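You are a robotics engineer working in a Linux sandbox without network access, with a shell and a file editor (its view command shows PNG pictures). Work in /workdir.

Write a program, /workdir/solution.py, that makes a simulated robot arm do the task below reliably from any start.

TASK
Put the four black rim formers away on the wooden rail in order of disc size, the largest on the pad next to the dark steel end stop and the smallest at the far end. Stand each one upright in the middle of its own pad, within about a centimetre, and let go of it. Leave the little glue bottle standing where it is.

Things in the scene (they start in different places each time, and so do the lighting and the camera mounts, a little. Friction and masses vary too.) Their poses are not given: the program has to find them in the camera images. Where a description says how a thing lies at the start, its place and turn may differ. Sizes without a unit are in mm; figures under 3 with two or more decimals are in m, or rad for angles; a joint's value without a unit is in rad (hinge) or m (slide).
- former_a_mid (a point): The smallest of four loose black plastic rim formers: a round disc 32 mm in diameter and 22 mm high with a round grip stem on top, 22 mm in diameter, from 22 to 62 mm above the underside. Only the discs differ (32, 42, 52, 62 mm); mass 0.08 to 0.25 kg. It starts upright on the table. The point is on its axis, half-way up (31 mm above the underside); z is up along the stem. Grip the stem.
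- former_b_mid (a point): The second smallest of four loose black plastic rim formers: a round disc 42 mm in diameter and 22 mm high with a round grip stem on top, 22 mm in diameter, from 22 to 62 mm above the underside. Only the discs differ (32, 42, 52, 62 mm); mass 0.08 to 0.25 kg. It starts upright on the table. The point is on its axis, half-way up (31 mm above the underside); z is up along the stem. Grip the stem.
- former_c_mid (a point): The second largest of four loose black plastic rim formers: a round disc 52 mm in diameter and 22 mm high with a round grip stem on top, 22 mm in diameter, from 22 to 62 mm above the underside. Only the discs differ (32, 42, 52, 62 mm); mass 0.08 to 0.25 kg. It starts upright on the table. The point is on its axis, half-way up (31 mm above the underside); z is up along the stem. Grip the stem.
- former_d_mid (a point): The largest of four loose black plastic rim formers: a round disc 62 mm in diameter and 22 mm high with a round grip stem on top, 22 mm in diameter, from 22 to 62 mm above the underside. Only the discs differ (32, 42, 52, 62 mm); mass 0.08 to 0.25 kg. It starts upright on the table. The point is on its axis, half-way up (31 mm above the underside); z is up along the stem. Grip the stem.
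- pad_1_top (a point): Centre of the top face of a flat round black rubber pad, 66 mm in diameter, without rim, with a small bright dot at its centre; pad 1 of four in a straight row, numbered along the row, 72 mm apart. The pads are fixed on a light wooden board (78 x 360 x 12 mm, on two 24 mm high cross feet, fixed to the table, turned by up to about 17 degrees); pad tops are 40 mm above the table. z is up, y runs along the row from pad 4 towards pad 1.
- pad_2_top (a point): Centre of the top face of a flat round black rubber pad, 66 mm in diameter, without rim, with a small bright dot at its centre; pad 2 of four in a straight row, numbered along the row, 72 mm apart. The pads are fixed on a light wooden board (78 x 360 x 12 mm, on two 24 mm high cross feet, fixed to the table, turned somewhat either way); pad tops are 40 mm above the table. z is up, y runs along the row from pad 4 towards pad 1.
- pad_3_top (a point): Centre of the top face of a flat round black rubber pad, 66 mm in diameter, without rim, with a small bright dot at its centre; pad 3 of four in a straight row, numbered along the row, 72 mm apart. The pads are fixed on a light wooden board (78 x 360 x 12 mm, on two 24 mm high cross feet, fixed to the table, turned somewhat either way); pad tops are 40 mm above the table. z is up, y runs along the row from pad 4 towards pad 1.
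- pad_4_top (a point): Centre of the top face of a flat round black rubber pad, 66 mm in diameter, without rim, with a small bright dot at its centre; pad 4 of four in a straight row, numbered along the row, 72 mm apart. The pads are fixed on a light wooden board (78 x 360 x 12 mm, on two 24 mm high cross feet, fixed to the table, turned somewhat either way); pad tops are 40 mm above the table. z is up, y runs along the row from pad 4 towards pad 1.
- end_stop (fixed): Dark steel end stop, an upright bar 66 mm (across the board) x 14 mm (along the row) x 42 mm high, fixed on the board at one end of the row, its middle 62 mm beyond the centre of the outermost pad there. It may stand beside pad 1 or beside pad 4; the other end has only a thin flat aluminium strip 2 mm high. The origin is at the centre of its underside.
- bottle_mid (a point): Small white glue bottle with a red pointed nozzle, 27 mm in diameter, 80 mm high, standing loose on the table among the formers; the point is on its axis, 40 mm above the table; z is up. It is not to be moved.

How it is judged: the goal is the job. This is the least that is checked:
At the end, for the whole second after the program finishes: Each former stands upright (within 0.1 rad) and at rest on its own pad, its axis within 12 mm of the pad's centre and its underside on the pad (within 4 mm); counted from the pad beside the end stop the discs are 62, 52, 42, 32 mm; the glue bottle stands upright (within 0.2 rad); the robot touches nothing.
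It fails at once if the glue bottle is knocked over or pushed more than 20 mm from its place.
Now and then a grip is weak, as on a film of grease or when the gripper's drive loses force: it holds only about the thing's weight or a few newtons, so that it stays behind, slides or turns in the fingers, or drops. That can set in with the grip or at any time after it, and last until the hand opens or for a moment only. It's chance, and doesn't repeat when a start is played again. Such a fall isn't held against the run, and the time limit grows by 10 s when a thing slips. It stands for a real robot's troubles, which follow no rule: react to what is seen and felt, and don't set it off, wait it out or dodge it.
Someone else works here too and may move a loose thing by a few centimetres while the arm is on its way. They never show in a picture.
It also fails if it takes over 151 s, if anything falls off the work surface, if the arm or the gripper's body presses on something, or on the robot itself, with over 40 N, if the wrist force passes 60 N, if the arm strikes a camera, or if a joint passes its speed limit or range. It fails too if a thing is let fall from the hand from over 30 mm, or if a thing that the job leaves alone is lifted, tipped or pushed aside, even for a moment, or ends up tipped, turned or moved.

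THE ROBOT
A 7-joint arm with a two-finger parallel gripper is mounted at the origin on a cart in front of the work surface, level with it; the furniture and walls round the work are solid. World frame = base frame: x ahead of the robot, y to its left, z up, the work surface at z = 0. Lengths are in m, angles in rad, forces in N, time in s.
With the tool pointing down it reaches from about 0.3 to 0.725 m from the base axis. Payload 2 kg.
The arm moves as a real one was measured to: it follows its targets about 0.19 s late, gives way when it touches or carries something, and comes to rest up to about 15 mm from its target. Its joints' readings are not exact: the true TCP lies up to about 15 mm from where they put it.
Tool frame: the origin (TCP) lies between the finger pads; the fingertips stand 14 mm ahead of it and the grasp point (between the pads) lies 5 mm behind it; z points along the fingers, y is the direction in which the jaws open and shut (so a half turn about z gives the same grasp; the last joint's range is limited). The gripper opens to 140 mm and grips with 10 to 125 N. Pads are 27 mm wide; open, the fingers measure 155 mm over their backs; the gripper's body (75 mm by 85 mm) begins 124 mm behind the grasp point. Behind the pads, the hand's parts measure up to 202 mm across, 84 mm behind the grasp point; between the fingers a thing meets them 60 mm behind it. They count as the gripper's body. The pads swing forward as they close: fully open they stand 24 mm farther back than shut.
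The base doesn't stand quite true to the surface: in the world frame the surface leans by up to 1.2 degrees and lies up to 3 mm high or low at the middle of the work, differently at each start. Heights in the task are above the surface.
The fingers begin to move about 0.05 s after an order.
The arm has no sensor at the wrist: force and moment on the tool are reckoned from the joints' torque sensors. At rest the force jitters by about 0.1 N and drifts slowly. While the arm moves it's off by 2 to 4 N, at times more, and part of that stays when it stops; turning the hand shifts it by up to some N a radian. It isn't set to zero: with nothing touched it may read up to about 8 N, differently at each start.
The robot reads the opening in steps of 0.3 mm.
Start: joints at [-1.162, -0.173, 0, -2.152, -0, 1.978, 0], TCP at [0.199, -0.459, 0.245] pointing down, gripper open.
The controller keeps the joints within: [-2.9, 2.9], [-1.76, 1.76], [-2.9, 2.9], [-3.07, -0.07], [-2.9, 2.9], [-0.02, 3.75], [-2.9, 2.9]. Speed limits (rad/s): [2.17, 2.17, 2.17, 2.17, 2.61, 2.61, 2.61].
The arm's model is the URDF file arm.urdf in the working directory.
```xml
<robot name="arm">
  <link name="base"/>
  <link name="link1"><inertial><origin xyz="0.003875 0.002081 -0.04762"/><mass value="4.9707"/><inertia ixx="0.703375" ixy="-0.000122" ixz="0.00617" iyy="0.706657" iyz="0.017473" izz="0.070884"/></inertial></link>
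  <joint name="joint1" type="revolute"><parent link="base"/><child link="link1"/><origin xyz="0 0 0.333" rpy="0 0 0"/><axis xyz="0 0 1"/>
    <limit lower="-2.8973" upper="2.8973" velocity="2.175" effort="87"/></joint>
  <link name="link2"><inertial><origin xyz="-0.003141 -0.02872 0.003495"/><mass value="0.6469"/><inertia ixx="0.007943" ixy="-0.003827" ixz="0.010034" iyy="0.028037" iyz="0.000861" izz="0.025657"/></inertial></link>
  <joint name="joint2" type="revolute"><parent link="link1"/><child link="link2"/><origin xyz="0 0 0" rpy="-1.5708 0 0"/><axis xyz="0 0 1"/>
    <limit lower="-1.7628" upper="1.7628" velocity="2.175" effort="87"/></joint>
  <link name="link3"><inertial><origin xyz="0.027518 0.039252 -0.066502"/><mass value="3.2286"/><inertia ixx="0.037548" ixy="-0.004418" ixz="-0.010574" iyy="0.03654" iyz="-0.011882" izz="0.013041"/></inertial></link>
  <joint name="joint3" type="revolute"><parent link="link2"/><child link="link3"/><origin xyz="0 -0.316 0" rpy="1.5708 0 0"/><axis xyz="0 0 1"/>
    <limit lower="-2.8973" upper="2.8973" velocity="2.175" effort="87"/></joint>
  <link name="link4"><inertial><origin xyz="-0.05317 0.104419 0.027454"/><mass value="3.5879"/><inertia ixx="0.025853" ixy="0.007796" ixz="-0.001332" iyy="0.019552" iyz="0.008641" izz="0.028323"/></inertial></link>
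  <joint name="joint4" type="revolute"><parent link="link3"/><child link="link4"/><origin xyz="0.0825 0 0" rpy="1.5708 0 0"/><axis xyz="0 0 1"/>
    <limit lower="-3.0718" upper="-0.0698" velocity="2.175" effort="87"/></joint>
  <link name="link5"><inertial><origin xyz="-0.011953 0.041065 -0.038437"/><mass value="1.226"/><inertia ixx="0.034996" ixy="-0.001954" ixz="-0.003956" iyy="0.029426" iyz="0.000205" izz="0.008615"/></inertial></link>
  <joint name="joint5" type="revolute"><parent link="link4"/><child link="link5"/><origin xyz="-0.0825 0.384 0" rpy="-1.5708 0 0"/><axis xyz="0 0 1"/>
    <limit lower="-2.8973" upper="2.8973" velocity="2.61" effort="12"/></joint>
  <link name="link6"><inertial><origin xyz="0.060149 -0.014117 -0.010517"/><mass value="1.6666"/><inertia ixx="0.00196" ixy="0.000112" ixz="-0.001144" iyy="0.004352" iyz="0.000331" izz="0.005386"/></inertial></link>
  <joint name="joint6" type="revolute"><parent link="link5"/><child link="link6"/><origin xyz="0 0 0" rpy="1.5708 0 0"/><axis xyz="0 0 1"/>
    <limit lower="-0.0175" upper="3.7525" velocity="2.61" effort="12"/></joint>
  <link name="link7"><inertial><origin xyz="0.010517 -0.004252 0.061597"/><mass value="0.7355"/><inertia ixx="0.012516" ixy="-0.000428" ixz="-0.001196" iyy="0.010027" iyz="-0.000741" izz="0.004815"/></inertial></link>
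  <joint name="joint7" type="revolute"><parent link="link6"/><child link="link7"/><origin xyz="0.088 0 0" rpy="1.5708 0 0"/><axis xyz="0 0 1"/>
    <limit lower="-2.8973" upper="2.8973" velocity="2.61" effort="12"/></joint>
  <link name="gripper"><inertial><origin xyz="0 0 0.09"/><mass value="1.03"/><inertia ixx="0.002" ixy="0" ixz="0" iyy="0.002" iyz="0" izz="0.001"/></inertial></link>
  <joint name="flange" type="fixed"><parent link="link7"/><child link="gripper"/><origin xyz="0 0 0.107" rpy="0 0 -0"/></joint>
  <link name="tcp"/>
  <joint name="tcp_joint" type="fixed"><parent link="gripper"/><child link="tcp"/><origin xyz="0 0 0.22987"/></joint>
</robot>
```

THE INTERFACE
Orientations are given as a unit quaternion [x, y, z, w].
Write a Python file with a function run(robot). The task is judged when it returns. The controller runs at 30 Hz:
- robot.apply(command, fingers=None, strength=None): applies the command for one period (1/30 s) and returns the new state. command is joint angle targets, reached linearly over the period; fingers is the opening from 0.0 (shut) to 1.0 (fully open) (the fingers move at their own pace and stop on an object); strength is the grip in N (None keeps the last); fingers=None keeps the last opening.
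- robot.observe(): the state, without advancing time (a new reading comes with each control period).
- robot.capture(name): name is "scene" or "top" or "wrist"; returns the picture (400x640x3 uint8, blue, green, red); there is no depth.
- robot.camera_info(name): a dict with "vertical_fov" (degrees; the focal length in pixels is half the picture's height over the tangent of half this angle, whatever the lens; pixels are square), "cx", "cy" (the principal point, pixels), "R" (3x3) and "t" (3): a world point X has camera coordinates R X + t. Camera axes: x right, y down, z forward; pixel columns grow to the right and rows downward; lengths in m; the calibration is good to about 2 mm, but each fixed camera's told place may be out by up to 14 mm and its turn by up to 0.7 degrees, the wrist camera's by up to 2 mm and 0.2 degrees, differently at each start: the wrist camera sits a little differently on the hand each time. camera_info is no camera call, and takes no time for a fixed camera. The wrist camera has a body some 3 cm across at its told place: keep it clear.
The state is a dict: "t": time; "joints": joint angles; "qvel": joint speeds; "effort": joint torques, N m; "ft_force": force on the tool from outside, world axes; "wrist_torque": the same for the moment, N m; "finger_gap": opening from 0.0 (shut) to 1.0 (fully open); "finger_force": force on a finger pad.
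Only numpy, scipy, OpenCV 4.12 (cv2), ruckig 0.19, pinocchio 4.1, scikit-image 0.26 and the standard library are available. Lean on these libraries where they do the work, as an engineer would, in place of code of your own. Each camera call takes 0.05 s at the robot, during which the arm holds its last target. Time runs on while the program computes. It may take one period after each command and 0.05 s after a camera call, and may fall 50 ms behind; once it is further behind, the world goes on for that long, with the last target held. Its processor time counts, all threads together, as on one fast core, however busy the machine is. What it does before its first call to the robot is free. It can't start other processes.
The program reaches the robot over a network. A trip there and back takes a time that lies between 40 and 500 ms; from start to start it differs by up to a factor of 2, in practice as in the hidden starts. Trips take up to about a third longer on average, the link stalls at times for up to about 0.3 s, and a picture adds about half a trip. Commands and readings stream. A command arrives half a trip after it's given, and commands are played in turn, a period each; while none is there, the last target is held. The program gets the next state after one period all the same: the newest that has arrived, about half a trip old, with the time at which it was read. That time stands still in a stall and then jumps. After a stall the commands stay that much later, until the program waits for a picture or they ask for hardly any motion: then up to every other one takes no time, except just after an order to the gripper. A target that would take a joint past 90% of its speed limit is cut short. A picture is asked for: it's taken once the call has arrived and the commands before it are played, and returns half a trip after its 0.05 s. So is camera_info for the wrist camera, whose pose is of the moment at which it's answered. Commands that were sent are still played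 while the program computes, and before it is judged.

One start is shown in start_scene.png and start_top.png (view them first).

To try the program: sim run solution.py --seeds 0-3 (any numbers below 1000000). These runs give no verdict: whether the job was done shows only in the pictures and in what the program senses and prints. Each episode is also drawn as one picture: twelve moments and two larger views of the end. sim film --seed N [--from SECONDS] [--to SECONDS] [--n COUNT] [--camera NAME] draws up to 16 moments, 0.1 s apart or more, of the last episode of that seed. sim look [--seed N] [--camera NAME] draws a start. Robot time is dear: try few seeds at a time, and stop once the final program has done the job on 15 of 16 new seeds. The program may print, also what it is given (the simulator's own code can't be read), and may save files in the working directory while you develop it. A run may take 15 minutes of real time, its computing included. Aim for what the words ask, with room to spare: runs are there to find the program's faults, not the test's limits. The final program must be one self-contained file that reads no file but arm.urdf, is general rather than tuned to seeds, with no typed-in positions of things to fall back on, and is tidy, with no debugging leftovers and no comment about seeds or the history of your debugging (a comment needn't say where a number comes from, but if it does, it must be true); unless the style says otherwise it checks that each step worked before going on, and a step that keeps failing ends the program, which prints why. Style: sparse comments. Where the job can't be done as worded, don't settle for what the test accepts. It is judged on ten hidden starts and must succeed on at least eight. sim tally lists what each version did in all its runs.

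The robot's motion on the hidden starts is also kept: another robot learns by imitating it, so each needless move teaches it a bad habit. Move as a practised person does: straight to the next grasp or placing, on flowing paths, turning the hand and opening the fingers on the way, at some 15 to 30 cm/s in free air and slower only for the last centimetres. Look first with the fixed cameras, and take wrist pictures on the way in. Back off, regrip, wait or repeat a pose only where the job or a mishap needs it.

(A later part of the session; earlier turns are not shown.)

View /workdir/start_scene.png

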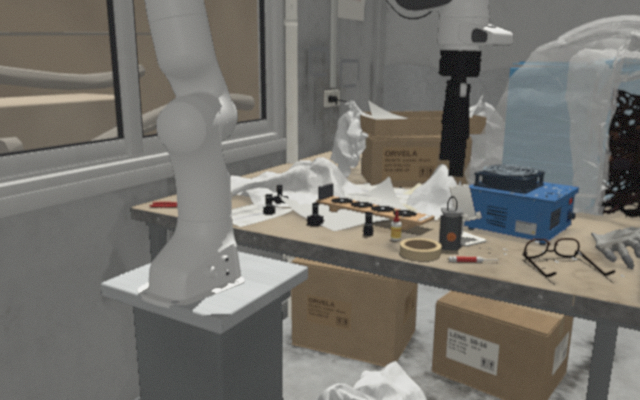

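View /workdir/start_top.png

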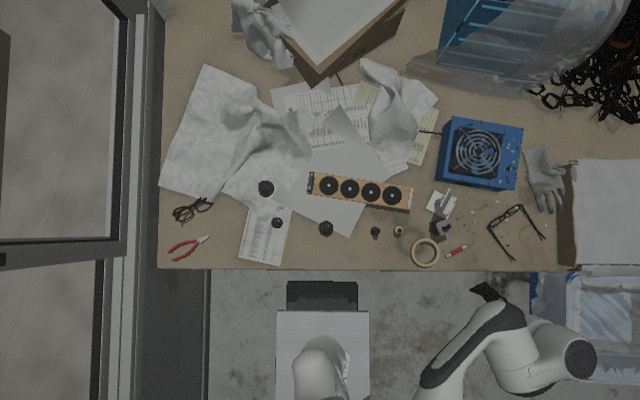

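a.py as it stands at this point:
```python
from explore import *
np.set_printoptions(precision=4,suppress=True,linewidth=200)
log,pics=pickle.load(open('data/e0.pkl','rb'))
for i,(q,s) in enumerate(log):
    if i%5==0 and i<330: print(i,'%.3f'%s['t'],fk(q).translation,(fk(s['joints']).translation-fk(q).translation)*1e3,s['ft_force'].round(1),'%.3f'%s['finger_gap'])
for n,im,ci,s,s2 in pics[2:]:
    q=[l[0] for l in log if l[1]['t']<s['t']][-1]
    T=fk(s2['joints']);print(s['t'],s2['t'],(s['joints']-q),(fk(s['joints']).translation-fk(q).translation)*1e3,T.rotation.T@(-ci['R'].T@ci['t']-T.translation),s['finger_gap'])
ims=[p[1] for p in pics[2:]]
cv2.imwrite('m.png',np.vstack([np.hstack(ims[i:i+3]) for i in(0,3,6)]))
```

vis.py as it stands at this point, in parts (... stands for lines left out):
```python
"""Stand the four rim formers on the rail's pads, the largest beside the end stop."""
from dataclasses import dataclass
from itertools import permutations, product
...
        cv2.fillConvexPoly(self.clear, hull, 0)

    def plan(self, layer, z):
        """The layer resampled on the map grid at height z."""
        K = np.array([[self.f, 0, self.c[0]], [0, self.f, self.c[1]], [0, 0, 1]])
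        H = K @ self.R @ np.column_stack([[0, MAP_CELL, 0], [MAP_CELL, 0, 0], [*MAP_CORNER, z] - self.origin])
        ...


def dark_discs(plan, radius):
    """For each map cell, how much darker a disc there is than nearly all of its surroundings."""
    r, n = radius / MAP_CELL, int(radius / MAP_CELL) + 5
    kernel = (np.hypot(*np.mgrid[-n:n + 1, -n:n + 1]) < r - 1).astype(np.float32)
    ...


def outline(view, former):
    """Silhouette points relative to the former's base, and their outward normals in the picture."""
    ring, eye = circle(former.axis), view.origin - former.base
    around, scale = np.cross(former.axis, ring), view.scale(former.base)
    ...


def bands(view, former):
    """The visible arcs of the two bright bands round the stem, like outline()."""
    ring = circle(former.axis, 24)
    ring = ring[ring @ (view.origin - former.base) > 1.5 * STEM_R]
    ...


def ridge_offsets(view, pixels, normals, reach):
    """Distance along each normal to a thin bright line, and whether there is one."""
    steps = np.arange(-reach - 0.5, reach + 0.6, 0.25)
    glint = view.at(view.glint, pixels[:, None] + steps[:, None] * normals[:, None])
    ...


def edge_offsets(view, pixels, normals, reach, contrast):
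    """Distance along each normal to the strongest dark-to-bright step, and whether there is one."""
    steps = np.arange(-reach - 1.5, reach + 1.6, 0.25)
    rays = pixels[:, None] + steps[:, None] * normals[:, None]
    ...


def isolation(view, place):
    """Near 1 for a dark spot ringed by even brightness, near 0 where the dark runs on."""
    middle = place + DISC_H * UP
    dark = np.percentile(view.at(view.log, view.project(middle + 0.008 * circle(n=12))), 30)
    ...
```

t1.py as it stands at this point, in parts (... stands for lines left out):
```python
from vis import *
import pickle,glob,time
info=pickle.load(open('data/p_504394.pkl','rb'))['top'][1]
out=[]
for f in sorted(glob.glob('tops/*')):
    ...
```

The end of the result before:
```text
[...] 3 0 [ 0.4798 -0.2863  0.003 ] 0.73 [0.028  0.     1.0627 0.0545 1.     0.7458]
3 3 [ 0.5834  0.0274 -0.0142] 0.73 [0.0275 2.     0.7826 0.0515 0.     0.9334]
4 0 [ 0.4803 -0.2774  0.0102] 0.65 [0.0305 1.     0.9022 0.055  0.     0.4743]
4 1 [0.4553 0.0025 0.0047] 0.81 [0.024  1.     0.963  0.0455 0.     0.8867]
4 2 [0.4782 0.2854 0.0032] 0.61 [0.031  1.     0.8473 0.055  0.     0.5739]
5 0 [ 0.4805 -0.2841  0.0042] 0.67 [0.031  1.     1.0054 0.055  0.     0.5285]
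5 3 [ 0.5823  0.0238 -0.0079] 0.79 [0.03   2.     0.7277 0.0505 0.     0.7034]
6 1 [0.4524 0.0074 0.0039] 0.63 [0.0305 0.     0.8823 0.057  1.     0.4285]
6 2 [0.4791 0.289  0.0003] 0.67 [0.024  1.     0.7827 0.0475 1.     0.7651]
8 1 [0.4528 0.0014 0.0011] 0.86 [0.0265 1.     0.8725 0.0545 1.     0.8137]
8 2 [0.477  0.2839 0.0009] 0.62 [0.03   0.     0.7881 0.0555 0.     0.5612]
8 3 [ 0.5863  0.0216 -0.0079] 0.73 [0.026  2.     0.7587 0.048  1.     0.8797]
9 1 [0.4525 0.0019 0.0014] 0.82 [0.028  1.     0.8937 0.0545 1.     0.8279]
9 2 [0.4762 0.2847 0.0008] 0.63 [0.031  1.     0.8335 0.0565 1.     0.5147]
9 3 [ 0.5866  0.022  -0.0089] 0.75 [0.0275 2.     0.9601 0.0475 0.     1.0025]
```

```bash
cd /workdir; cat > solution.py <<'E'
"""Stand the four rim formers on the rail's pads, the largest beside the end stop."""
from dataclasses import dataclass, replace
from itertools import product

import cv2
import numpy as np
import pinocchio as pin
from scipy.interpolate import BPoly
from scipy.ndimage import map_coordinates, maximum_filter, uniform_filter1d
from scipy.optimize import least_squares, linear_sum_assignment

cv2.setNumThreads(1)

DT = 1 / 30
UP = np.array([0.0, 0.0, 1.0])
RADII = (0.031, 0.026, 0.021, 0.016)  # by size, counted from the end stop
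DISC_H, FORMER_H, STEM_R = 0.022, 0.062, 0.011
STEP_H, STEP_IN, BAND_H = 0.012, 0.003, (0.030, 0.055)  # the disc's shoulder and the stem's bands, from pictures
PAD_R, PAD_H, PITCH = 0.033, 0.040, 0.072
STOP_OFFSET, STOP_H = 0.062, 0.078
BOTTLE_R, BOTTLE_H = 0.014, 0.080
STROKE, TIP = 0.140, 0.014
REACH = (0.28, 0.76)
MAP_CORNER, MAP_SHAPE, MAP_CELL = np.array([0.26, -0.51]), (180, 340), 0.003

OPEN, GRIP_FORCE = 0.062, 40.0
GRIP_H = 0.047  # TCP above a former's underside
SPEED, ACCEL, LEAD = 0.27, 0.7, 0.14


class Failure(Exception):
    pass


def unit(v):
    return v / np.maximum(np.linalg.norm(v, axis=-1, keepdims=True), 1e-9)


def heading(angle):
    return np.array([np.cos(angle), np.sin(angle), 0.0])


def flat_distance(a, b):
    return np.linalg.norm((a - b)[..., :2], axis=-1)


def circle(axis=UP, n=40):
    u = unit(np.cross(axis, [1.0, 0, 0] if abs(axis[0]) < 0.8 else [0, 1.0, 0]))
    a = np.arange(n) * 2 * np.pi / n
    return np.outer(np.cos(a), u) + np.outer(np.sin(a), np.cross(axis, u))


def pointing_down(yaw):
    return np.column_stack([heading(yaw), heading(yaw - np.pi / 2), -UP])


@dataclass
class Rail:
    centre: np.ndarray  # at the height of the pad tops
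    angle: float  # of the row, pointing away from the end stop

    def pad(self, i):
        return self.centre + np.multiply.outer((np.asarray(i) - 1.5) * PITCH, heading(self.angle))

    def facing(self):
        return self.angle - np.sign(self.angle) * np.pi / 2


@dataclass
class Former:
    size: int
    base: np.ndarray  # centre of the underside
    axis: np.ndarray
    score: float = 0.0


# ---------------------------------------------------------------- vision

def camera_pose(info):
    return pin.SE3(np.array(info["R"]), np.array(info["t"])).inverse()


class View:
    """A picture and the pose of its camera in the world."""

    def __init__(self, image, info, pose):
        self.image = image
        self.f = image.shape[0] / 2 / np.tan(np.radians(info["vertical_fov"]) / 2)
        self.c = np.array([info["cx"], info["cy"]])
        self.R, self.origin = pose.rotation.T.copy(), pose.translation.copy()
        grey = cv2.max(cv2.max(image[..., 0], image[..., 1]), image[..., 2]).astype(np.float32)
        self.matt = cv2.morphologyEx(grey, cv2.MORPH_OPEN, np.ones((3, 3), np.uint8))
        self.raw, self.log = np.log(grey + 10), np.log(self.matt + 10)
        self.glint = self.raw - self.log
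        self.clear = np.pad(np.ones_like(grey[1:-1, 1:-1]), 1)

    def project(self, points):
        p = (points - self.origin) @ self.R.T
        return self.f * p[..., :2] / np.maximum(p[..., 2:], 1e-3) + self.c

    def lift(self, pixel, z):
        ray = self.R.T @ np.append((pixel - self.c) / self.f, 1)
        return self.origin + ray * (z - self.origin[2]) / ray[2]

    def scale(self, point):
        return self.f / max(self.R[2] @ (point - self.origin), 0.05)

    def at(self, layer, pixels):
        return map_coordinates(layer, [pixels[..., 1], pixels[..., 0]], order=1)

    def sees(self, points):
        return self.at(self.clear, self.project(np.atleast_2d(points))) > 0.5

    def hide(self, points):
        cv2.fillConvexPoly(self.clear, cv2.convexHull(np.rint(self.project(points)).astype(np.int32)), 0)

    def plan(self, layer, z):
        """The layer resampled on the map grid at height z."""
        K = np.array([[self.f, 0, self.c[0]], [0, self.f, self.c[1]], [0, 0, 1]])
        H = K @ self.R @ np.column_stack([[0, MAP_CELL, 0], [MAP_CELL, 0, 0], [*MAP_CORNER, z] - self.origin])
        return cv2.warpPerspective(layer, H, MAP_SHAPE[::-1], flags=cv2.INTER_LINEAR | cv2.WARP_INVERSE_MAP,
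                                   borderMode=cv2.BORDER_REPLICATE)


def picture_normals(view, points, tangents):
    return unit(view.project(points + 1e-4 * tangents) - view.project(points))[:, ::-1] * [1, -1]


def outline(view, former):
    """Silhouette points relative to the former's base, and their outward normals in the picture."""
    ring, eye = circle(former.axis), view.origin - former.base
    around, scale, disc = np.cross(former.axis, ring), view.scale(former.base), RADII[former.size]
    points, normals, hulls = [], [], []
    for r, low, high in ((disc, 0.003, STEP_H), (disc - STEP_IN, STEP_H, DISC_H), (STEM_R, DISC_H, FORMER_H)):
        facing = ring @ eye > r
        used = np.arange(len(ring)) % (2 if r == STEM_R else 1) == 0
        rims = [used & (facing == (eye @ former.axis > low)), used & (facing == (eye @ former.axis < high))]
        ends = np.array([r * ring + level * former.axis for level in (low, high)])
        pixels = view.project(former.base + ends)
        count = int(np.linalg.norm(np.diff(pixels.mean(axis=1), axis=0)) / (0.004 * scale))
        levels = np.outer(np.linspace(low, high, count + 2)[1:-1], former.axis)
        flanks = [r * side + levels for side in ring[facing != np.roll(facing, 1)]]
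        edge = np.vstack([end[rim] for end, rim in zip(ends, rims)] + flanks)
        tangents = np.vstack([around[rim] for rim in rims] + [np.tile(former.axis, (count * len(flanks), 1))])
        normal = picture_normals(view, former.base + edge, tangents)
        outward = view.project(former.base + edge) - pixels.mean(axis=(0, 1))
        points.append(edge)
        normals.append(normal * np.sign((outward * normal).sum(axis=1, keepdims=True)))
        hulls.append(cv2.convexHull(pixels.reshape(-1, 2).astype(np.float32)))
    points, normals = np.vstack(points), np.vstack(normals)
    beyond = view.project(former.base + points) + 0.0003 * scale * normals
    keep = [all(cv2.pointPolygonTest(hull, p, False) < 0 for hull in hulls) for p in beyond.tolist()]
    return points[keep], normals[keep]


def bands(view, former):
    """The visible arcs of the two bright bands round the stem, like outline()."""
    ring = circle(former.axis, 24)
    ring = ring[ring @ (view.origin - former.base) > 1.5 * STEM_R]
    points = np.vstack([STEM_R * ring + level * former.axis for level in BAND_H])
    return points, picture_normals(view, former.base + points, np.tile(np.cross(former.axis, ring), (2, 1)))


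def match(view, former, reach, band_weight=0.5):
    """Slide the former's likeness up to `reach` m over the picture; returns the former at its best place."""
    points, normals = outline(view, former)
    pixels, scale = view.project(former.base + points), view.scale(former.base)
    n, step = int(reach * scale) + 1, max(1.2, 0.0022 * scale)

    def patches(layer, centres):
        return np.array([cv2.getRectSubPix(layer, (2 * n + 1, 2 * n + 1), c) for c in centres.tolist()])

    def mean_seen(values, centres):
        seen = patches(view.clear, centres)
        return (values * seen).sum(axis=0) / (0.7 * seen.sum(axis=0) + 0.3 * len(centres))

    inner, outer = patches(view.log, pixels - step * normals), patches(view.log, pixels + step * normals)
    stem = patches(view.log, view.project(former.base + np.outer([0.044, 0.05, FORMER_H], former.axis))).mean(axis=0)
    # A stretch of outline that is bright on both sides may just be covered; one that is dark outside is wrong.
    edge = np.clip((outer - np.maximum(inner, stem)) / 0.45, 0, 1) - np.clip(1 - (outer - stem) / 0.25, 0, 1)
    score = (1 - band_weight) * mean_seen(edge, pixels + step * normals)
    arcs = view.project(former.base + bands(view, former)[0])
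    if band_weight and len(arcs):
        glint = cv2.dilate(np.minimum(view.glint / 0.5, 1), cv2.getStructuringElement(cv2.MORPH_CROSS, (3, 3)))
        score += band_weight * mean_seen(patches(glint, arcs), arcs)
    score[np.hypot(*np.mgrid[-n:n + 1, -n:n + 1]) > n] = -1
    shift = np.array(np.unravel_index(score.argmax(), score.shape))[::-1] - n
    middle = former.base + FORMER_H / 2 * former.axis
    moved = view.lift(view.project(middle) + shift, middle[2]) - middle
    return replace(former, base=former.base + moved, score=float(score.max()))


def edge_offsets(view, pixels, normals, reach):
    """Distance along each normal to the strongest dark-to-bright step, and whether there is one."""
    steps = np.arange(-reach - 1.5, reach + 1.6, 0.25)
    rays = pixels[:, None] + steps[:, None] * normals[:, None]
    log, light = view.at(view.log, rays), view.at(view.matt, rays) ** 2.2
    rise = log[:, 12:] - log[:, :-12]
    window = np.minimum(rise.argmax(axis=1)[:, None] + np.arange(15), len(steps) - 1)
    slope = np.maximum(np.diff(np.take_along_axis(light, window, axis=1), axis=1), 0) + 1e-6
    offsets = (slope * steps[window[:, 1:]]).sum(axis=1) / slope.sum(axis=1) + 0.1
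    return offsets, (rise.max(axis=1) > 0.2) & (view.at(view.clear, rays).min(axis=1) > 0.5)


def ridge_offsets(view, pixels, normals, reach):
    """Distance along each normal to a thin bright line, and whether there is one."""
    steps = np.arange(-reach, reach + 0.1, 0.25)
    glint = view.at(view.glint, pixels[:, None] + steps[:, None] * normals[:, None])
    weight = np.maximum(glint - 0.6 * glint.max(axis=1, keepdims=True), 0) + 1e-9
    return weight @ steps / weight.sum(axis=1), (glint.max(axis=1) > 0.25) & (view.at(view.clear, pixels) > 0.5)


def refine(view, former, spread, use_bands=True):
    """Fit the base within `spread` (x, y, z); the score is the share of the silhouette that the picture bears out."""
    fit = former
    for reach in (2.5, 1.5):
        points, normals = outline(view, fit)
        offsets, good = edge_offsets(view, view.project(fit.base + points), normals, reach)
        visible, edges = max(view.sees(fit.base + points).sum(), 0.6 * len(points)), good.sum()
        if use_bands:
            arcs, across = bands(view, fit)
            shifts, bright = ridge_offsets(view, view.project(fit.base + arcs), across, reach)
            points, normals = np.vstack([points, arcs]), np.vstack([normals, across])
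            offsets, good = np.append(offsets, shifts), np.append(good, bright)
        if good.sum() < 8:
            return replace(former, score=0.0)
        points, normals = points[good], normals[good]
        seen = view.project(fit.base + points) + offsets[good, None] * normals

        def misfit(base):
            return ((view.project(base + points) - seen) * normals).sum(axis=1)

        base = least_squares(lambda b: np.append(misfit(b), 0.7 * (b - former.base) / spread), fit.base,
                             loss="soft_l1", f_scale=0.5, x_scale=1e-3, max_nfev=5).x
        close = np.exp(-(misfit(base)[:edges] / (0.4 + 0.001 * view.scale(base))) ** 2)
        fit = replace(former, base=base, score=close.sum() / visible)
    return fit


def dark_discs(plan, radius):
    """For each map cell, how much darker a disc there is than nearly all of its surroundings."""
    r, n = radius / MAP_CELL, int(radius / MAP_CELL) + 5
    kernel = (np.hypot(*np.mgrid[-n:n + 1, -n:n + 1]) < r - 1).astype(np.float32)
    padded = np.pad(cv2.blur(plan, (3, 3)), n, mode="edge")
    offsets = np.rint(circle(n=12)[:, :2] * (r + 2.2)).astype(int) + n
    around = np.sort(np.dstack([padded[i:i + plan.shape[0], j:j + plan.shape[1]] for i, j in offsets]))
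    return around[..., 2] - cv2.filter2D(plan, -1, kernel / kernel.sum())


def find_rail(view):
    raw = view.plan(view.raw, PAD_H)
    dots = np.clip(cv2.GaussianBlur(raw, (0, 0), 0.8) - cv2.medianBlur(raw, 5), 0, 0.3)
    pads = np.clip(dark_discs(view.plan(view.log, PAD_H), PAD_R), 0, 0.6) + dots
    best, rail = 1.6, None
    for angle in np.radians(np.arange(65, 116, 1.25)):
        steps = Rail(np.zeros(3), angle).pad(range(4)) / MAP_CELL
        total = sum(cv2.warpAffine(pads, np.array([[1, 0, -j], [0, 1, -i]]), MAP_SHAPE[::-1]) for i, j, _ in steps)
        if total.max() > best:
            cell = np.array(np.unravel_index(total.argmax(), MAP_SHAPE))
            best, rail = total.max(), Rail(np.append(MAP_CORNER + cell * MAP_CELL, PAD_H), angle)
    if rail is None:
        raise Failure("the rail is not to be seen")
    # The steel stop is darker than the aluminium strip at the other end.
    along, across = heading(rail.angle), heading(rail.angle + np.pi / 2)
    bar = np.array([a * along + b * across for a in (-0.003, 0, 0.003) for b in np.linspace(-0.025, 0.025, 11)])
    ends = [rail.centre + side * (1.5 * PITCH + STOP_OFFSET) * along + 0.015 * UP for side in (-1, 1)]
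    near, far = (view.at(view.log, view.project(end + bar)).mean() for end in ends)
    return rail if near < far else Rail(rail.centre, rail.angle - np.pi)


def find_dots(view, rail):
    """Pixels of the round bright spots on dark ground near the rail's pads."""
    scale = view.scale(rail.centre)
    width = 2 * int(0.008 * scale) + 1
    spots = view.log - cv2.morphologyEx(view.log, cv2.MORPH_OPEN, np.ones((width, width), np.uint8))
    _, _, stats, centres = cv2.connectedComponentsWithStats((spots > 0.55).astype(np.uint8))
    dots = []
    for (_, _, w, h, area), centre in zip(stats[1:], centres[1:]):
        if not (0.005 * scale < min(w, h) <= max(w, h) < 0.015 * scale and area > 0.55 * w * h):
            continue
        point = view.lift(centre, rail.centre[2])
        around = view.at(view.log, view.project(point + 0.011 * circle(n=16)))
        if np.sort(around)[-3] < view.at(view.log, centre[None])[0] - 0.5 and view.sees(point)[0]:
            dots.append(centre)
    return dots


def fit_rail(view, rail, reach):
    """The rail as its pads' dots show it, and the numbers of those pads."""
    pixels = np.array(find_dots(view, rail))
    if not len(pixels):
        return rail, []
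    points, pads = np.array([view.lift(p, rail.centre[2]) for p in pixels]), rail.pad(range(4))
    best, pairs = 0.0, []
    for shift in (points[:, None] - pads).reshape(-1, 3):
        if np.linalg.norm(shift) < reach:
            gaps = flat_distance(points[:, None], pads + shift)
            found = [(gaps[:, i].argmin(), i) for i in range(4) if gaps[:, i].min() < 0.014]
            if len(found) - np.linalg.norm(shift) / 0.1 > best:
                best, pairs = len(found) - np.linalg.norm(shift) / 0.1, found
    if not pairs:
        return rail, []
    which, numbers = np.array(pairs).T
    start = np.append(rail.centre, rail.angle)
    spread = np.array([0.02, 0.02, 0.006, 0.02] if len(pairs) > 1 else [0.02, 0.02, 1e-4, 1e-3])

    def misfit(x):
        return np.append((view.project(Rail(x[:3], x[3]).pad(numbers)) - pixels[which]) / 0.3, (x - start) / spread)

    x = least_squares(misfit, start, x_scale=spread).x
    return Rail(x[:3], x[3]), list(numbers)


def red_spots(view):
    """Places of the small, clearly red spots, such as the bottle's nozzle."""
    b, g, r = cv2.split(view.image.astype(np.float32))
    _, _, stats, centres = cv2.connectedComponentsWithStats((r > 1.7 * np.maximum(g, b) + 8).astype(np.uint8))
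    spots = [(view.lift(c, BOTTLE_H - 0.012), max(s[2:4]), s[4]) for s, c in zip(stats[1:], centres[1:]) if s[4] > 1]
    return [p * [1, 1, 0] for p, extent, area in spots if REACH[0] < np.hypot(*p[:2]) < REACH[1]
            and extent < 0.035 * view.scale(p) and area > (0.005 * view.scale(p)) ** 2]


def isolation(view, place):
    """Near 1 for a dark spot ringed by even brightness, near 0 where the dark runs on."""
    middle = place + DISC_H * UP
    dark = np.percentile(view.at(view.log, view.project(middle + 0.008 * circle(n=12))), 30)
    rings = view.at(view.raw, view.project(middle + np.multiply.outer([0.03, 0.038, 0.046], circle(n=90))))
    return np.clip(((rings.min(axis=1) - dark) / np.maximum(np.median(rings, axis=1) - dark, 0.4)).max(), 0, 1)


def find_formers(view, rail, sizes, excluded):
    """From the top camera: a former for each of the sizes, and the places of other dark things."""
    plan = view.plan(view.log, DISC_H)
    blobs = np.max([dark_discs(plan, r) for r in RADII], axis=0)
    cells = np.argwhere((blobs == maximum_filter(blobs, 13)) & (blobs > 0.3))
    places = [np.append(MAP_CORNER + cell * MAP_CELL, 0.0) for cell in sorted(cells, key=lambda c: -blobs[tuple(c)])]
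    board = rail.pad(np.linspace(-0.7, 3.7, 23))
    places = [p for p in places if REACH[0] < np.hypot(*p[:2]) < REACH[1] and flat_distance(board, p).min() > 0.055
              and all(flat_distance(p, other) > 0.025 for other in excluded)][:10]
    if len(places) < len(sizes):
        raise Failure("not all of the formers are to be seen")
    fits = [[match(view, Former(size, p, UP), 0.012, 0) for size in range(4)] for p in places]
    merit = [max(f.score for f in row) + isolation(view, p) for row, p in zip(fits, places)]
    order = np.argsort(merit)[::-1]
    table = [[refine(view, fits[i][size], [0.01, 0.01, 1e-4], False) for i in order[:len(sizes)]] for size in sizes]
    # Clean fits decide; a disc hidden under the cloth gets the size that is left over.
    rows, columns = linear_sum_assignment([[f.score ** 4 for f in row] for row in table], maximize=True)
    return {sizes[i]: table[i][j] for i, j in zip(rows, columns)}, [places[i] for i in order[len(sizes):]]


# ---------------------------------------------------------------- motion

def curve(*controls):
    return BPoly(np.array(controls)[:, None], [0, 1])(np.linspace(0, 1, 80))


def arch(start, goal, obstacles, body):
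    """The shortest smooth arch that keeps `body` (radius, height from the TCP) off the obstacles (x, y, top, radius)."""
    def cost(path):
        beside = flat_distance(path[:, None], obstacles) - obstacles[:, 3]
        above = path[:, None, 2] - obstacles[:, 2]
        intrusion = [np.minimum(0.025 + r - beside, 0.03 - h - above).max(axis=0) for r, h in body]
        return np.linalg.norm(np.diff(path, axis=0), axis=1).sum() + 12 * np.clip(intrusion, 0, None).max(axis=0).sum()

    lows = max(0.0, goal[2] - start[2]) + np.arange(0.01, 0.16, 0.02)
    tops = [(start + a * UP, goal + b * UP) for a, b in product(lows, np.arange(0.01, 0.14, 0.02))]
    return min((curve(start, a, a, b, b, goal) for a, b in tops), key=cost)


def pace(path, speed, first, last):
    """Sample a path at the control rate; returns the points and the share of the way done at each."""
    s = np.append(0, np.cumsum(np.linalg.norm(np.diff(path, axis=0), axis=1) + 1e-9))
    fine = np.linspace(0, s[-1], max(int(s[-1] / 0.001), 8))
    points, ds = np.column_stack([np.interp(fine, s, c) for c in path.T]), fine[1]
    bend = np.linalg.norm(np.gradient(np.gradient(uniform_filter1d(points, 9, axis=0), axis=0), axis=0), axis=1)
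    bend[:6] = bend[-6:] = 0
    limit = np.min([np.full_like(fine, speed), np.sqrt(ACCEL * ds ** 2 / (bend + 1e-12)), first + 4 * fine,
                    last + 3 * np.maximum(s[-1] - fine - 0.008, 0)], axis=0) ** 2
    limit[0] = limit[-1] = 0
    gain = 2 * ACCEL * fine
    v = np.sqrt(np.minimum(np.minimum.accumulate(limit - gain) + gain,
                           np.minimum.accumulate((limit + gain)[::-1])[::-1] - gain).clip(1e-6))
    t = np.append(0, np.cumsum(2 * ds / (v[1:] + v[:-1])))
    done = uniform_filter1d(np.interp(np.arange(-2 * DT, t[-1] + 3 * DT, DT), t, fine), 5, mode="nearest")
    return np.column_stack([np.interp(done, fine, c) for c in points.T]), done / s[-1]


class Arm:
    def __init__(self, robot):
        self.robot = robot
        self.model = pin.buildModelFromUrdf("arm.urdf")
        self.data, self.frame = self.model.createData(), self.model.getFrameId("tcp")
        self.state = robot.observe()
        self.q = np.array(self.state["joints"])
        start = self.forward(self.q)
        self.p, self.R = start.translation.copy(), start.rotation.copy()
        self.home = self.p.copy(), self.R.copy()
        self.trim = np.zeros(3)
        self.lens = robot.camera_info("wrist")
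        self.mount = start.inverse() * camera_pose(self.lens)
        self.trip = np.clip(robot.observe()["t"] - self.state["t"], 0.05, 0.6)

    def forward(self, q):
        pin.framesForwardKinematics(self.model, self.data, np.asarray(q))
        return self.data.oMf[self.frame].copy()

    def jacobian(self, q):
        return pin.computeFrameJacobian(self.model, self.data, np.asarray(q), self.frame, pin.LOCAL_WORLD_ALIGNED)

    def inverse(self, p, R, q, rounds=3):
        for _ in range(rounds):
            pose, J = self.forward(q), self.jacobian(q)
            error = np.append(p - pose.translation, pin.log3(R @ pose.rotation.T))
            solve = J.T @ np.linalg.inv(J @ J.T + 1e-4 * np.eye(6))
            relax = -0.02 * q * [0, 0, 1, 0, 0, 0, 0]
            q = q + np.clip(solve @ (error - J @ relax) + relax, -0.2, 0.2)
            q = np.clip(q, self.model.lowerPositionLimit + 0.06, self.model.upperPositionLimit - 0.06)
        return q

    @property
    def pose(self):
        return self.forward(self.state["joints"])

    @property
    def gap(self):
        return self.state["finger_gap"] * STROKE

    @property
    def force(self):
        return np.array(self.state["ft_force"])

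    @property
    def speed(self):
        return np.linalg.norm(self.jacobian(self.state["joints"])[:3] @ self.state["qvel"])

    def step(self, p, R, gap=None, lead=0.0):
        self.p, self.R = p, R
        step = self.inverse(p + lead + self.trim, R, self.q) - self.q
        self.q = self.q + step / max(1, np.abs(step / (0.7 * self.model.velocityLimit * DT)).max())
        self.state = self.robot.apply(self.q, None if gap is None else gap / STROKE, GRIP_FORCE)

    def hold(self, seconds, gap=None, until=lambda: False):
        for i in range(round(seconds / DT)):
            self.step(self.p, self.R, None if i else gap)
            if until():
                return True
        return False

    def move(self, path, R=None, gap=None, speed=SPEED, first=SPEED, last=SPEED, turning=(0.1, 0.95),
             steer=False, until=lambda: False):
        """Follow a path while turning to R; returns True if `until` cut it short."""
        start, turn = self.R, np.zeros(3) if R is None else pin.log3(self.R.T @ R)
        length = np.linalg.norm(np.diff(path, axis=0), axis=1).sum()
        points, done = pace(path, min(speed, max(0.6 * length / (np.linalg.norm(turn) + 1e-6), 0.01)), first, last)
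        share = np.clip((done - turning[0]) / (turning[1] - turning[0]), 0, 1)
        velocity, late = np.gradient(points, DT, axis=0), round((self.trip + 0.1) / DT)
        for i, (p, v, u) in enumerate(zip(points, velocity, share)):
            # The arm sticks short of its target: trim the commands by the miss, allowing for the readings' age.
            if steer and i >= late and np.linalg.norm(velocity[i - late, :2]) < 0.02:
                miss = (points[i - late] - self.pose.translation) * [1, 1, 0]
                self.trim = np.clip(self.trim + miss * DT * 0.7 / (self.trip + 0.25), -0.015, 0.015)
            elif not steer:
                self.trim *= 0.93
            self.step(p, start @ pin.exp3(turn * u * u * (3 - 2 * u)), None if i else gap, LEAD * v)
            if until():
                self.brake(v)
                return True
        return False

    def brake(self, v):
        self.p = self.p + LEAD * v * min(1, np.linalg.norm(v) / 0.1)
        for share in np.linspace(1, 0, int(np.linalg.norm(v) / (1.5 * DT)) + 2)[1:]:
            self.step(self.p + share * v * DT, self.R)

    def look(self, camera="wrist"):
        if camera != "wrist":
            info = self.robot.camera_info(camera)
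            return View(self.robot.capture(camera), info, camera_pose(info))
        self.hold(0.2)
        for _ in range(3):
            image = self.robot.capture("wrist")
            self.state = self.robot.observe()
            if self.speed < 0.015:
                break
        view, hand, half = View(image, self.lens, self.pose * self.mount), self.pose, self.gap / 2
        # Each finger with its links, as (half width, sideways from the pad, along the tool).
        finger = [(0.015, -0.001, 0.015), (0.015, 0.009, 0.015), (0.015, -0.001, -0.055), (0.021, 0.034, -0.04),
                  (0.021, 0.052, -0.055), (0.021, 0.075, -0.15), (0.021, -0.012, -0.15)]
        for side in (-1, 1):
            corners = np.array([(x * w, side * (half + y), z) for w, y, z in finger for x in (-1, 1)])
            view.hide(corners @ hand.rotation.T + hand.translation)
        palm = np.array(list(product((-0.03, 0.03), (-0.06, 0.06), (-0.10, -0.16))))
        view.hide(palm @ hand.rotation.T + hand.translation)
        return view


# ---------------------------------------------------------------- the job

class Job:
    def __init__(self, robot):
        self.arm = Arm(robot)
        top = self.arm.look("top")
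        self.rail = find_rail(top)
        self.bottles = red_spots(top)
        self.loose, self.clutter = find_formers(top, self.rail, [0, 1, 2, 3], self.bottles)
        self.placed = set()
        self.levels = []

    def level(self, place):
        """Height of the table at a place, from a plane through what has been measured of it."""
        rows = [np.array([1, *(p - place)[:2], p[2]]) / error for p, error in self.levels]
        rows = np.array(rows + list(np.eye(3, 4) / [[0.008], [0.015], [0.015]]))
        return np.linalg.lstsq(rows[:, :3], rows[:, 3], rcond=None)[0][0]

    def obstacles(self, without=None):
        rows = [(*p, 0.04) for p in self.rail.pad(np.linspace(-0.5, 3.5, 9))]
        stop = self.rail.pad(-STOP_OFFSET / PITCH) + (STOP_H - PAD_H) * UP
        rows += [(*(stop + a * heading(self.rail.facing())), 0.01) for a in (-0.026, -0.009, 0.009, 0.026)]
        rows += [(*p[:2], BOTTLE_H + 0.005, BOTTLE_R) for p in self.bottles]
        rows += [(*p[:2], 0.125, 0.02) for p in self.clutter]
        standing = [(f.size, f.base) for f in self.loose.values() if f.size != without]
        for size, base in standing + [(size, self.rail.pad(size)) for size in self.placed]:
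            rows += [(*(base + DISC_H * UP), RADII[size]), (*(base + FORMER_H * UP), STEM_R)]
        return np.array(rows)

    def grip_yaw(self, former):
        """The turn of the hand nearest to that for placing which keeps the fingers off the neighbours."""
        things = self.obstacles(former.size)
        things = things[things[:, 2] > former.base[2] + 0.025]
        span = np.where(things[:, 2] > former.base[2] + 0.07, 0.07, 0.04)

        def cost(turn):
            local = np.abs((things[:, :3] - former.base) @ pointing_down(self.rail.facing() + turn))
            room = np.hypot(np.maximum(local[:, 0] - 0.02, 0), np.maximum(local[:, 1] - span, 0)) - things[:, 3]
            return abs(turn) + 100 * max(0.03 - room.min(), 0)

        return self.rail.facing() + min(np.arange(-1.5, 1.51, 0.1), key=cost)

    def see_rail(self, view, reach):
        rail, numbers = fit_rail(view, self.rail, reach)
        if len(numbers) > 1:
            self.levels.append((rail.pad(np.mean(numbers)) - PAD_H * UP, 0.004 / (len(numbers) - 1)))
        print("rail", rail, numbers)
        return rail, numbers

    def see_former(self, view, size):
        guess = self.loose[size]
        guess = replace(guess, base=np.append(guess.base[:2], self.level(guess.base)))
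        found = match(view, guess, 0.06)
        fits = [refine(view, match(view, replace(found, size=s), 0.006), [0.01, 0.01, 0.002]) for s in range(4)]
        print("former", size, guess.base, found.base, round(found.score, 2), [round(f.score, 2) for f in fits])
        return fits[size]

    def pick(self, size):
        arm, former = self.arm, self.loose[size]
        R = pointing_down(self.grip_yaw(former))
        hover = np.append(former.base[:2], self.level(former.base) + 0.125) + 0.015 * R[:, 0]
        start = arm.p + (0.02 * UP if arm.p[2] < 0.12 else 0)
        path = arch(start, hover, self.obstacles(), [(0.04, -TIP), (0.07, 0.03)])
        arm.move(np.vstack([arm.p, path]), R, OPEN, first=0.08)
        view = arm.look()
        self.see_rail(view, 0.04)
        former = self.loose[size] = self.see_former(view, size)
        grip = former.base + GRIP_H * UP
        rest = arm.force
        above = np.append(grip[:2], arm.p[2] - 0.015)
        arm.move(curve(arm.p, above, above, above, grip), speed=0.15, last=0.04, steer=True,
                 until=lambda: arm.force[2] - rest[2] > 12)
        arm.hold(0.1)
        arm.hold(1.0 + arm.trip, 0.0, until=lambda: arm.state["finger_force"] > 5 and arm.gap < 0.03)
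        offset = arm.pose.actInv(former.base)
        print("grip", arm.gap, arm.state["finger_force"], offset, arm.trim, arm.force - rest)
        return offset * [1, 0, 1]

    def place(self, size, offset):
        arm = self.arm
        R = pointing_down(self.rail.facing())
        hover = self.rail.pad(size) + 0.04 * UP - R @ offset
        path = arch(arm.p + 0.01 * UP, hover, self.obstacles(size), [(RADII[size], -offset[2]), (0.055, 0.03)])
        if arm.move(np.vstack([arm.p, path]), R, first=0.08, until=lambda: arm.gap < 0.012):
            raise Failure("lost")
        view = arm.look()
        self.rail, _ = self.see_rail(view, 0.04)
        held = Former(size, arm.pose.act(offset), -arm.pose.rotation[:, 2])
        found = match(view, held, 0.015, 0.8)
        fit = refine(view, found, [0.005, 0.005, 0.002])
        print("held", offset, arm.pose.actInv(fit.base), round(found.score, 2), round(fit.score, 2))
        goal = self.rail.pad(size) - arm.pose.rotation @ offset
        rest = arm.force
        above = np.append(goal[:2], arm.p[2] - 0.005)
        touch = arm.move(curve(arm.p, above, above, above, goal - 0.012 * UP), speed=0.06, last=0.02, steer=True,
                         until=lambda: arm.force[2] - rest[2] > 6)
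        touch = touch or arm.hold(arm.trip + 0.2, until=lambda: arm.force[2] - rest[2] > 6)
        print("down", touch, arm.pose.act(offset) - self.rail.pad(size), arm.p - goal, arm.trim, arm.force - rest)
        arm.hold(0.27, OPEN)
        del self.loose[size]
        self.placed.add(size)

    def run(self):
        for size in range(4):
            self.place(size, self.pick(size))
        arm = self.arm
        arm.move(curve(arm.p, arm.p + 0.08 * UP), first=0.08)
        arm.look()


def run(robot):
    try:
        Job(robot).run()
    except Failure as failure:
        print("Stopped:", failure)
E
cat > tail.py <<'E'

_run = run
def run(robot):
    import pickle
    np.set_printoptions(precision=4, suppress=True, linewidth=200)
    log, pics = [], []
    class W:
        def apply(s, q, f=None, st=None):
            r = robot.apply(q, f, st); log.append((np.array(q), f, r)); return r
        def observe(s): return robot.observe()
        def camera_info(s, n): return robot.camera_info(n)
        def capture(s, n):
            im = robot.capture(n); pics.append((n, im, robot.observe(), len(log), robot.camera_info(n) if n != 'wrist' else None)); return im
    try: _run(W())
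    finally:
        key = '%d' % int(abs(robot.camera_info('top')['t'][0]) * 1e7)
        pickle.dump((log, pics), open('data/r_%s.pkl' % key, 'wb')); print('key', key)
E
cat > dev.sh <<'E'
cat solution.py tail.py > dev.py; sim run dev.py --seeds $1 | tee -a runs.log
E
cat > t1.py <<'E'
from solution import *
import pickle,glob,time
info=pickle.load(open('data/p_504394.pkl','rb'))['top'][1]
out=[]
for f in sorted(glob.glob('tops/*')):
    t0=time.process_time();v=View(cv2.imread(f),info,camera_pose(info));rail=find_rail(v);t1=time.process_time()
    B=red_spots(v);F,cl=find_formers(v,rail,range(4),B)
    print(f,[round(float(x.score),2) for x in F.values()],len(cl),round(t1-t0,2),round(time.process_time()-t1,2),len(B))
    im=cv2.resize(v.image[110:290,180:480],None,fx=1.3,fy=1.3);P=lambda p:tuple(((v.project(p)-[180,110])*1.3).astype(int))
    for i in F: cv2.putText(im,str(i),P(F[i].base+[.03,0,0]),0,.5,(0,255,0),2)
    for i in range(4): cv2.circle(im,P(rail.pad(i)),4,(0,0,255) if i==0 else (0,255,0))
    for p in B: cv2.circle(im,P(p+UP*.068),9,(255,0,0))
    for p in cl: cv2.circle(im,P(p+UP*.02),6,(0,255,255))
    out.append(im)
out+=[out[0]*0]*2
cv2.imwrite('m.png',np.vstack([np.hstack(out[i:i+5]) for i in range(0,40,5)]))
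E
python t1.py; bash dev.sh 0
```

View /workdir/m.png

```text
tops/t10.png [0.88, 0.87, 0.87, 0.87] 6 0.22 0.62 1
tops/t11.png [0.92, 0.97, 0.89, 0.8] 6 0.17 0.56 1
tops/t12.png [0.76, 0.89, 0.91, 0.78] 6 0.14 0.53 2
tops/t13.png [0.69, 0.19, 0.84, 0.91] 5 0.19 0.63 1
tops/t14.png [0.84, 0.9, 0.84, 0.66] 6 0.16 0.61 1
tops/t15.png [0.86, 0.85, 0.95, 0.94] 6 0.16 0.44 1
tops/t16.png [0.87, 0.9, 0.86, 0.8] 6 0.12 0.5 3
tops/t17.png [0.89, 0.88, 0.89, 0.93] 3 0.13 0.42 1
tops/t18.png [0.95, 0.92, 0.88, 0.87] 6 0.13 0.47 2
tops/t19.png [0.62, 0.86, 0.86, 0.86] 6 0.12 0.53 1
tops/t20.png [0.89, 0.64, 0.95, 0.89] 5 0.12 0.44 1
tops/t21.png [0.91, 0.84, 0.88, 0.9] 6 0.16 0.48 1
tops/t22.png [0.92, 0.89, 0.93, 0.77] 6 0.16 0.45 3
tops/t23.png [0.5, 0.88, 0.94, 0.82] 6 0.14 0.5 1
tops/t24.png [0.84, 0.65, 0.83, 0.91] 6 0.13 0.48 1
tops/t25.png [0.82, 0.88, 0.42, 0.9] 5 0.11 0.46 1
tops/t26.png [0.52, 0.85, 0.92, 0.72] 6 0.12 0.49 1
tops/t27.png [0.09, 0.84, 0.91, 0.93] 6 0.12 0.51 1
tops/t28.png [0.93, 0.78, 0.91, 0.8] 6 0.17 0.49 3
tops/t29.png [0.86, 0.93, 0.84, 0.83] 6 0.12 0.49 1
tops/t30.png [0.79, 0.92, 0.75, 0.96] 6 0.15 0.49 1
tops/t31.png [0.84, 0.77, 0.9, 0.94] 6 0.14 0.63 1
tops/t32.png [0.87, 0.91, 0.94, 0.84] 6 0.16 0.64 1
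tops/t33.png [0.8, 0.92, 0.68, 0.9] 6 0.12 0.56 1
tops/t34.png [0.89, 0.93, 0.14, 0.73] 4 0.13 0.54 1
tops/t35.png [0.43, 0.63, 0.93, 0.76] 6 0.12 0.68 1
tops/t36.png [0.92, 0.79, 0.24, 0.73] 6 0.13 0.52 1
tops/t37.png [0.86, 0.97, 0.92, 0.84] 6 0.14 0.54 1
tops/t38.png [0.68, 0.89, 0.16, 0.84] 5 0.17 0.44 1
tops/t39.png [0.82, 0.93, 0.7, 0.91] 6 0.11 0.51 1
tops/u1.png [0.91, 0.89, 0.78, 0.87] 5 0.13 0.49 1
tops/u2.png [0.86, 0.83, 0.11, 0.81] 6 0.15 0.52 1
tops/u4.png [0.91, 0.87, 0.91, 0.85] 6 0.14 0.41 2
tops/u5.png [0.66, 0.91, 0.92, 0.88] 6 0.14 0.51 3
tops/u6.png [0.96, 0.91, 0.39, 0.91] 6 0.12 0.49 1
tops/u7.png [0.71, 0.88, 0.96, 0.83] 6 0.13 0.48 2
tops/u8.png [0.84, 0.93, 0.95, 0.9] 6 0.12 0.47 3
tops/u9.png [0.47, 0.88, 0.95, 0.73] 6 0.12 0.48 1
seed 0: stopped at 0.60 s: the program stopped with an error, or used up its computing time (0.6 s, 0.22 s of it while the program computed)
  peaks (forces smoothed over 0.04 s; joint_speed as a share of its limit): {'wrist_N': 0.05, 'joint_speed': 0.0}
  printed:
    Traceback (most recent call last):
      File "/workdir/dev.py", line 625, in run
        try: _run(W())
             ~~~~^^^^^
      File "/workdir/dev.py", line 609, in run
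        Job(robot).run()
        ~~~~~~~~~~~~~~^^
      File "/workdir/dev.py", line 601, in run
        self.place(size, self.pick(size))
                         ~~~~~~~~~^^^^^^
      File "/workdir/dev.py", line 559, in pick
        path = arch(start, hover, self.obstacles(), [(0.04, -TIP), (0.07, 0.03)])
      File "/workdir/dev.py", line 367, in arch
        return min((curve(start, a, a, b, b, goal) for a, b in tops), key=cost)
      File "/workdir/dev.py", line 360, in cost
        beside = flat_distance(path[:, None], obstacles) - obstacles[:, 3]
                 ~~~~~~~~~~~~~^^^^^^^^^^^^^^^^^^^^^^^^^^
      File "/workdir/dev.py", line 44, in flat_distance
        return np.linalg.norm((a - b)[..., :2], axis=-1)
                               ~~^~~
    ValueError: operands could not be broadcast together with shapes (80,1,3) (26,4) 
    key 504394
1 run
```

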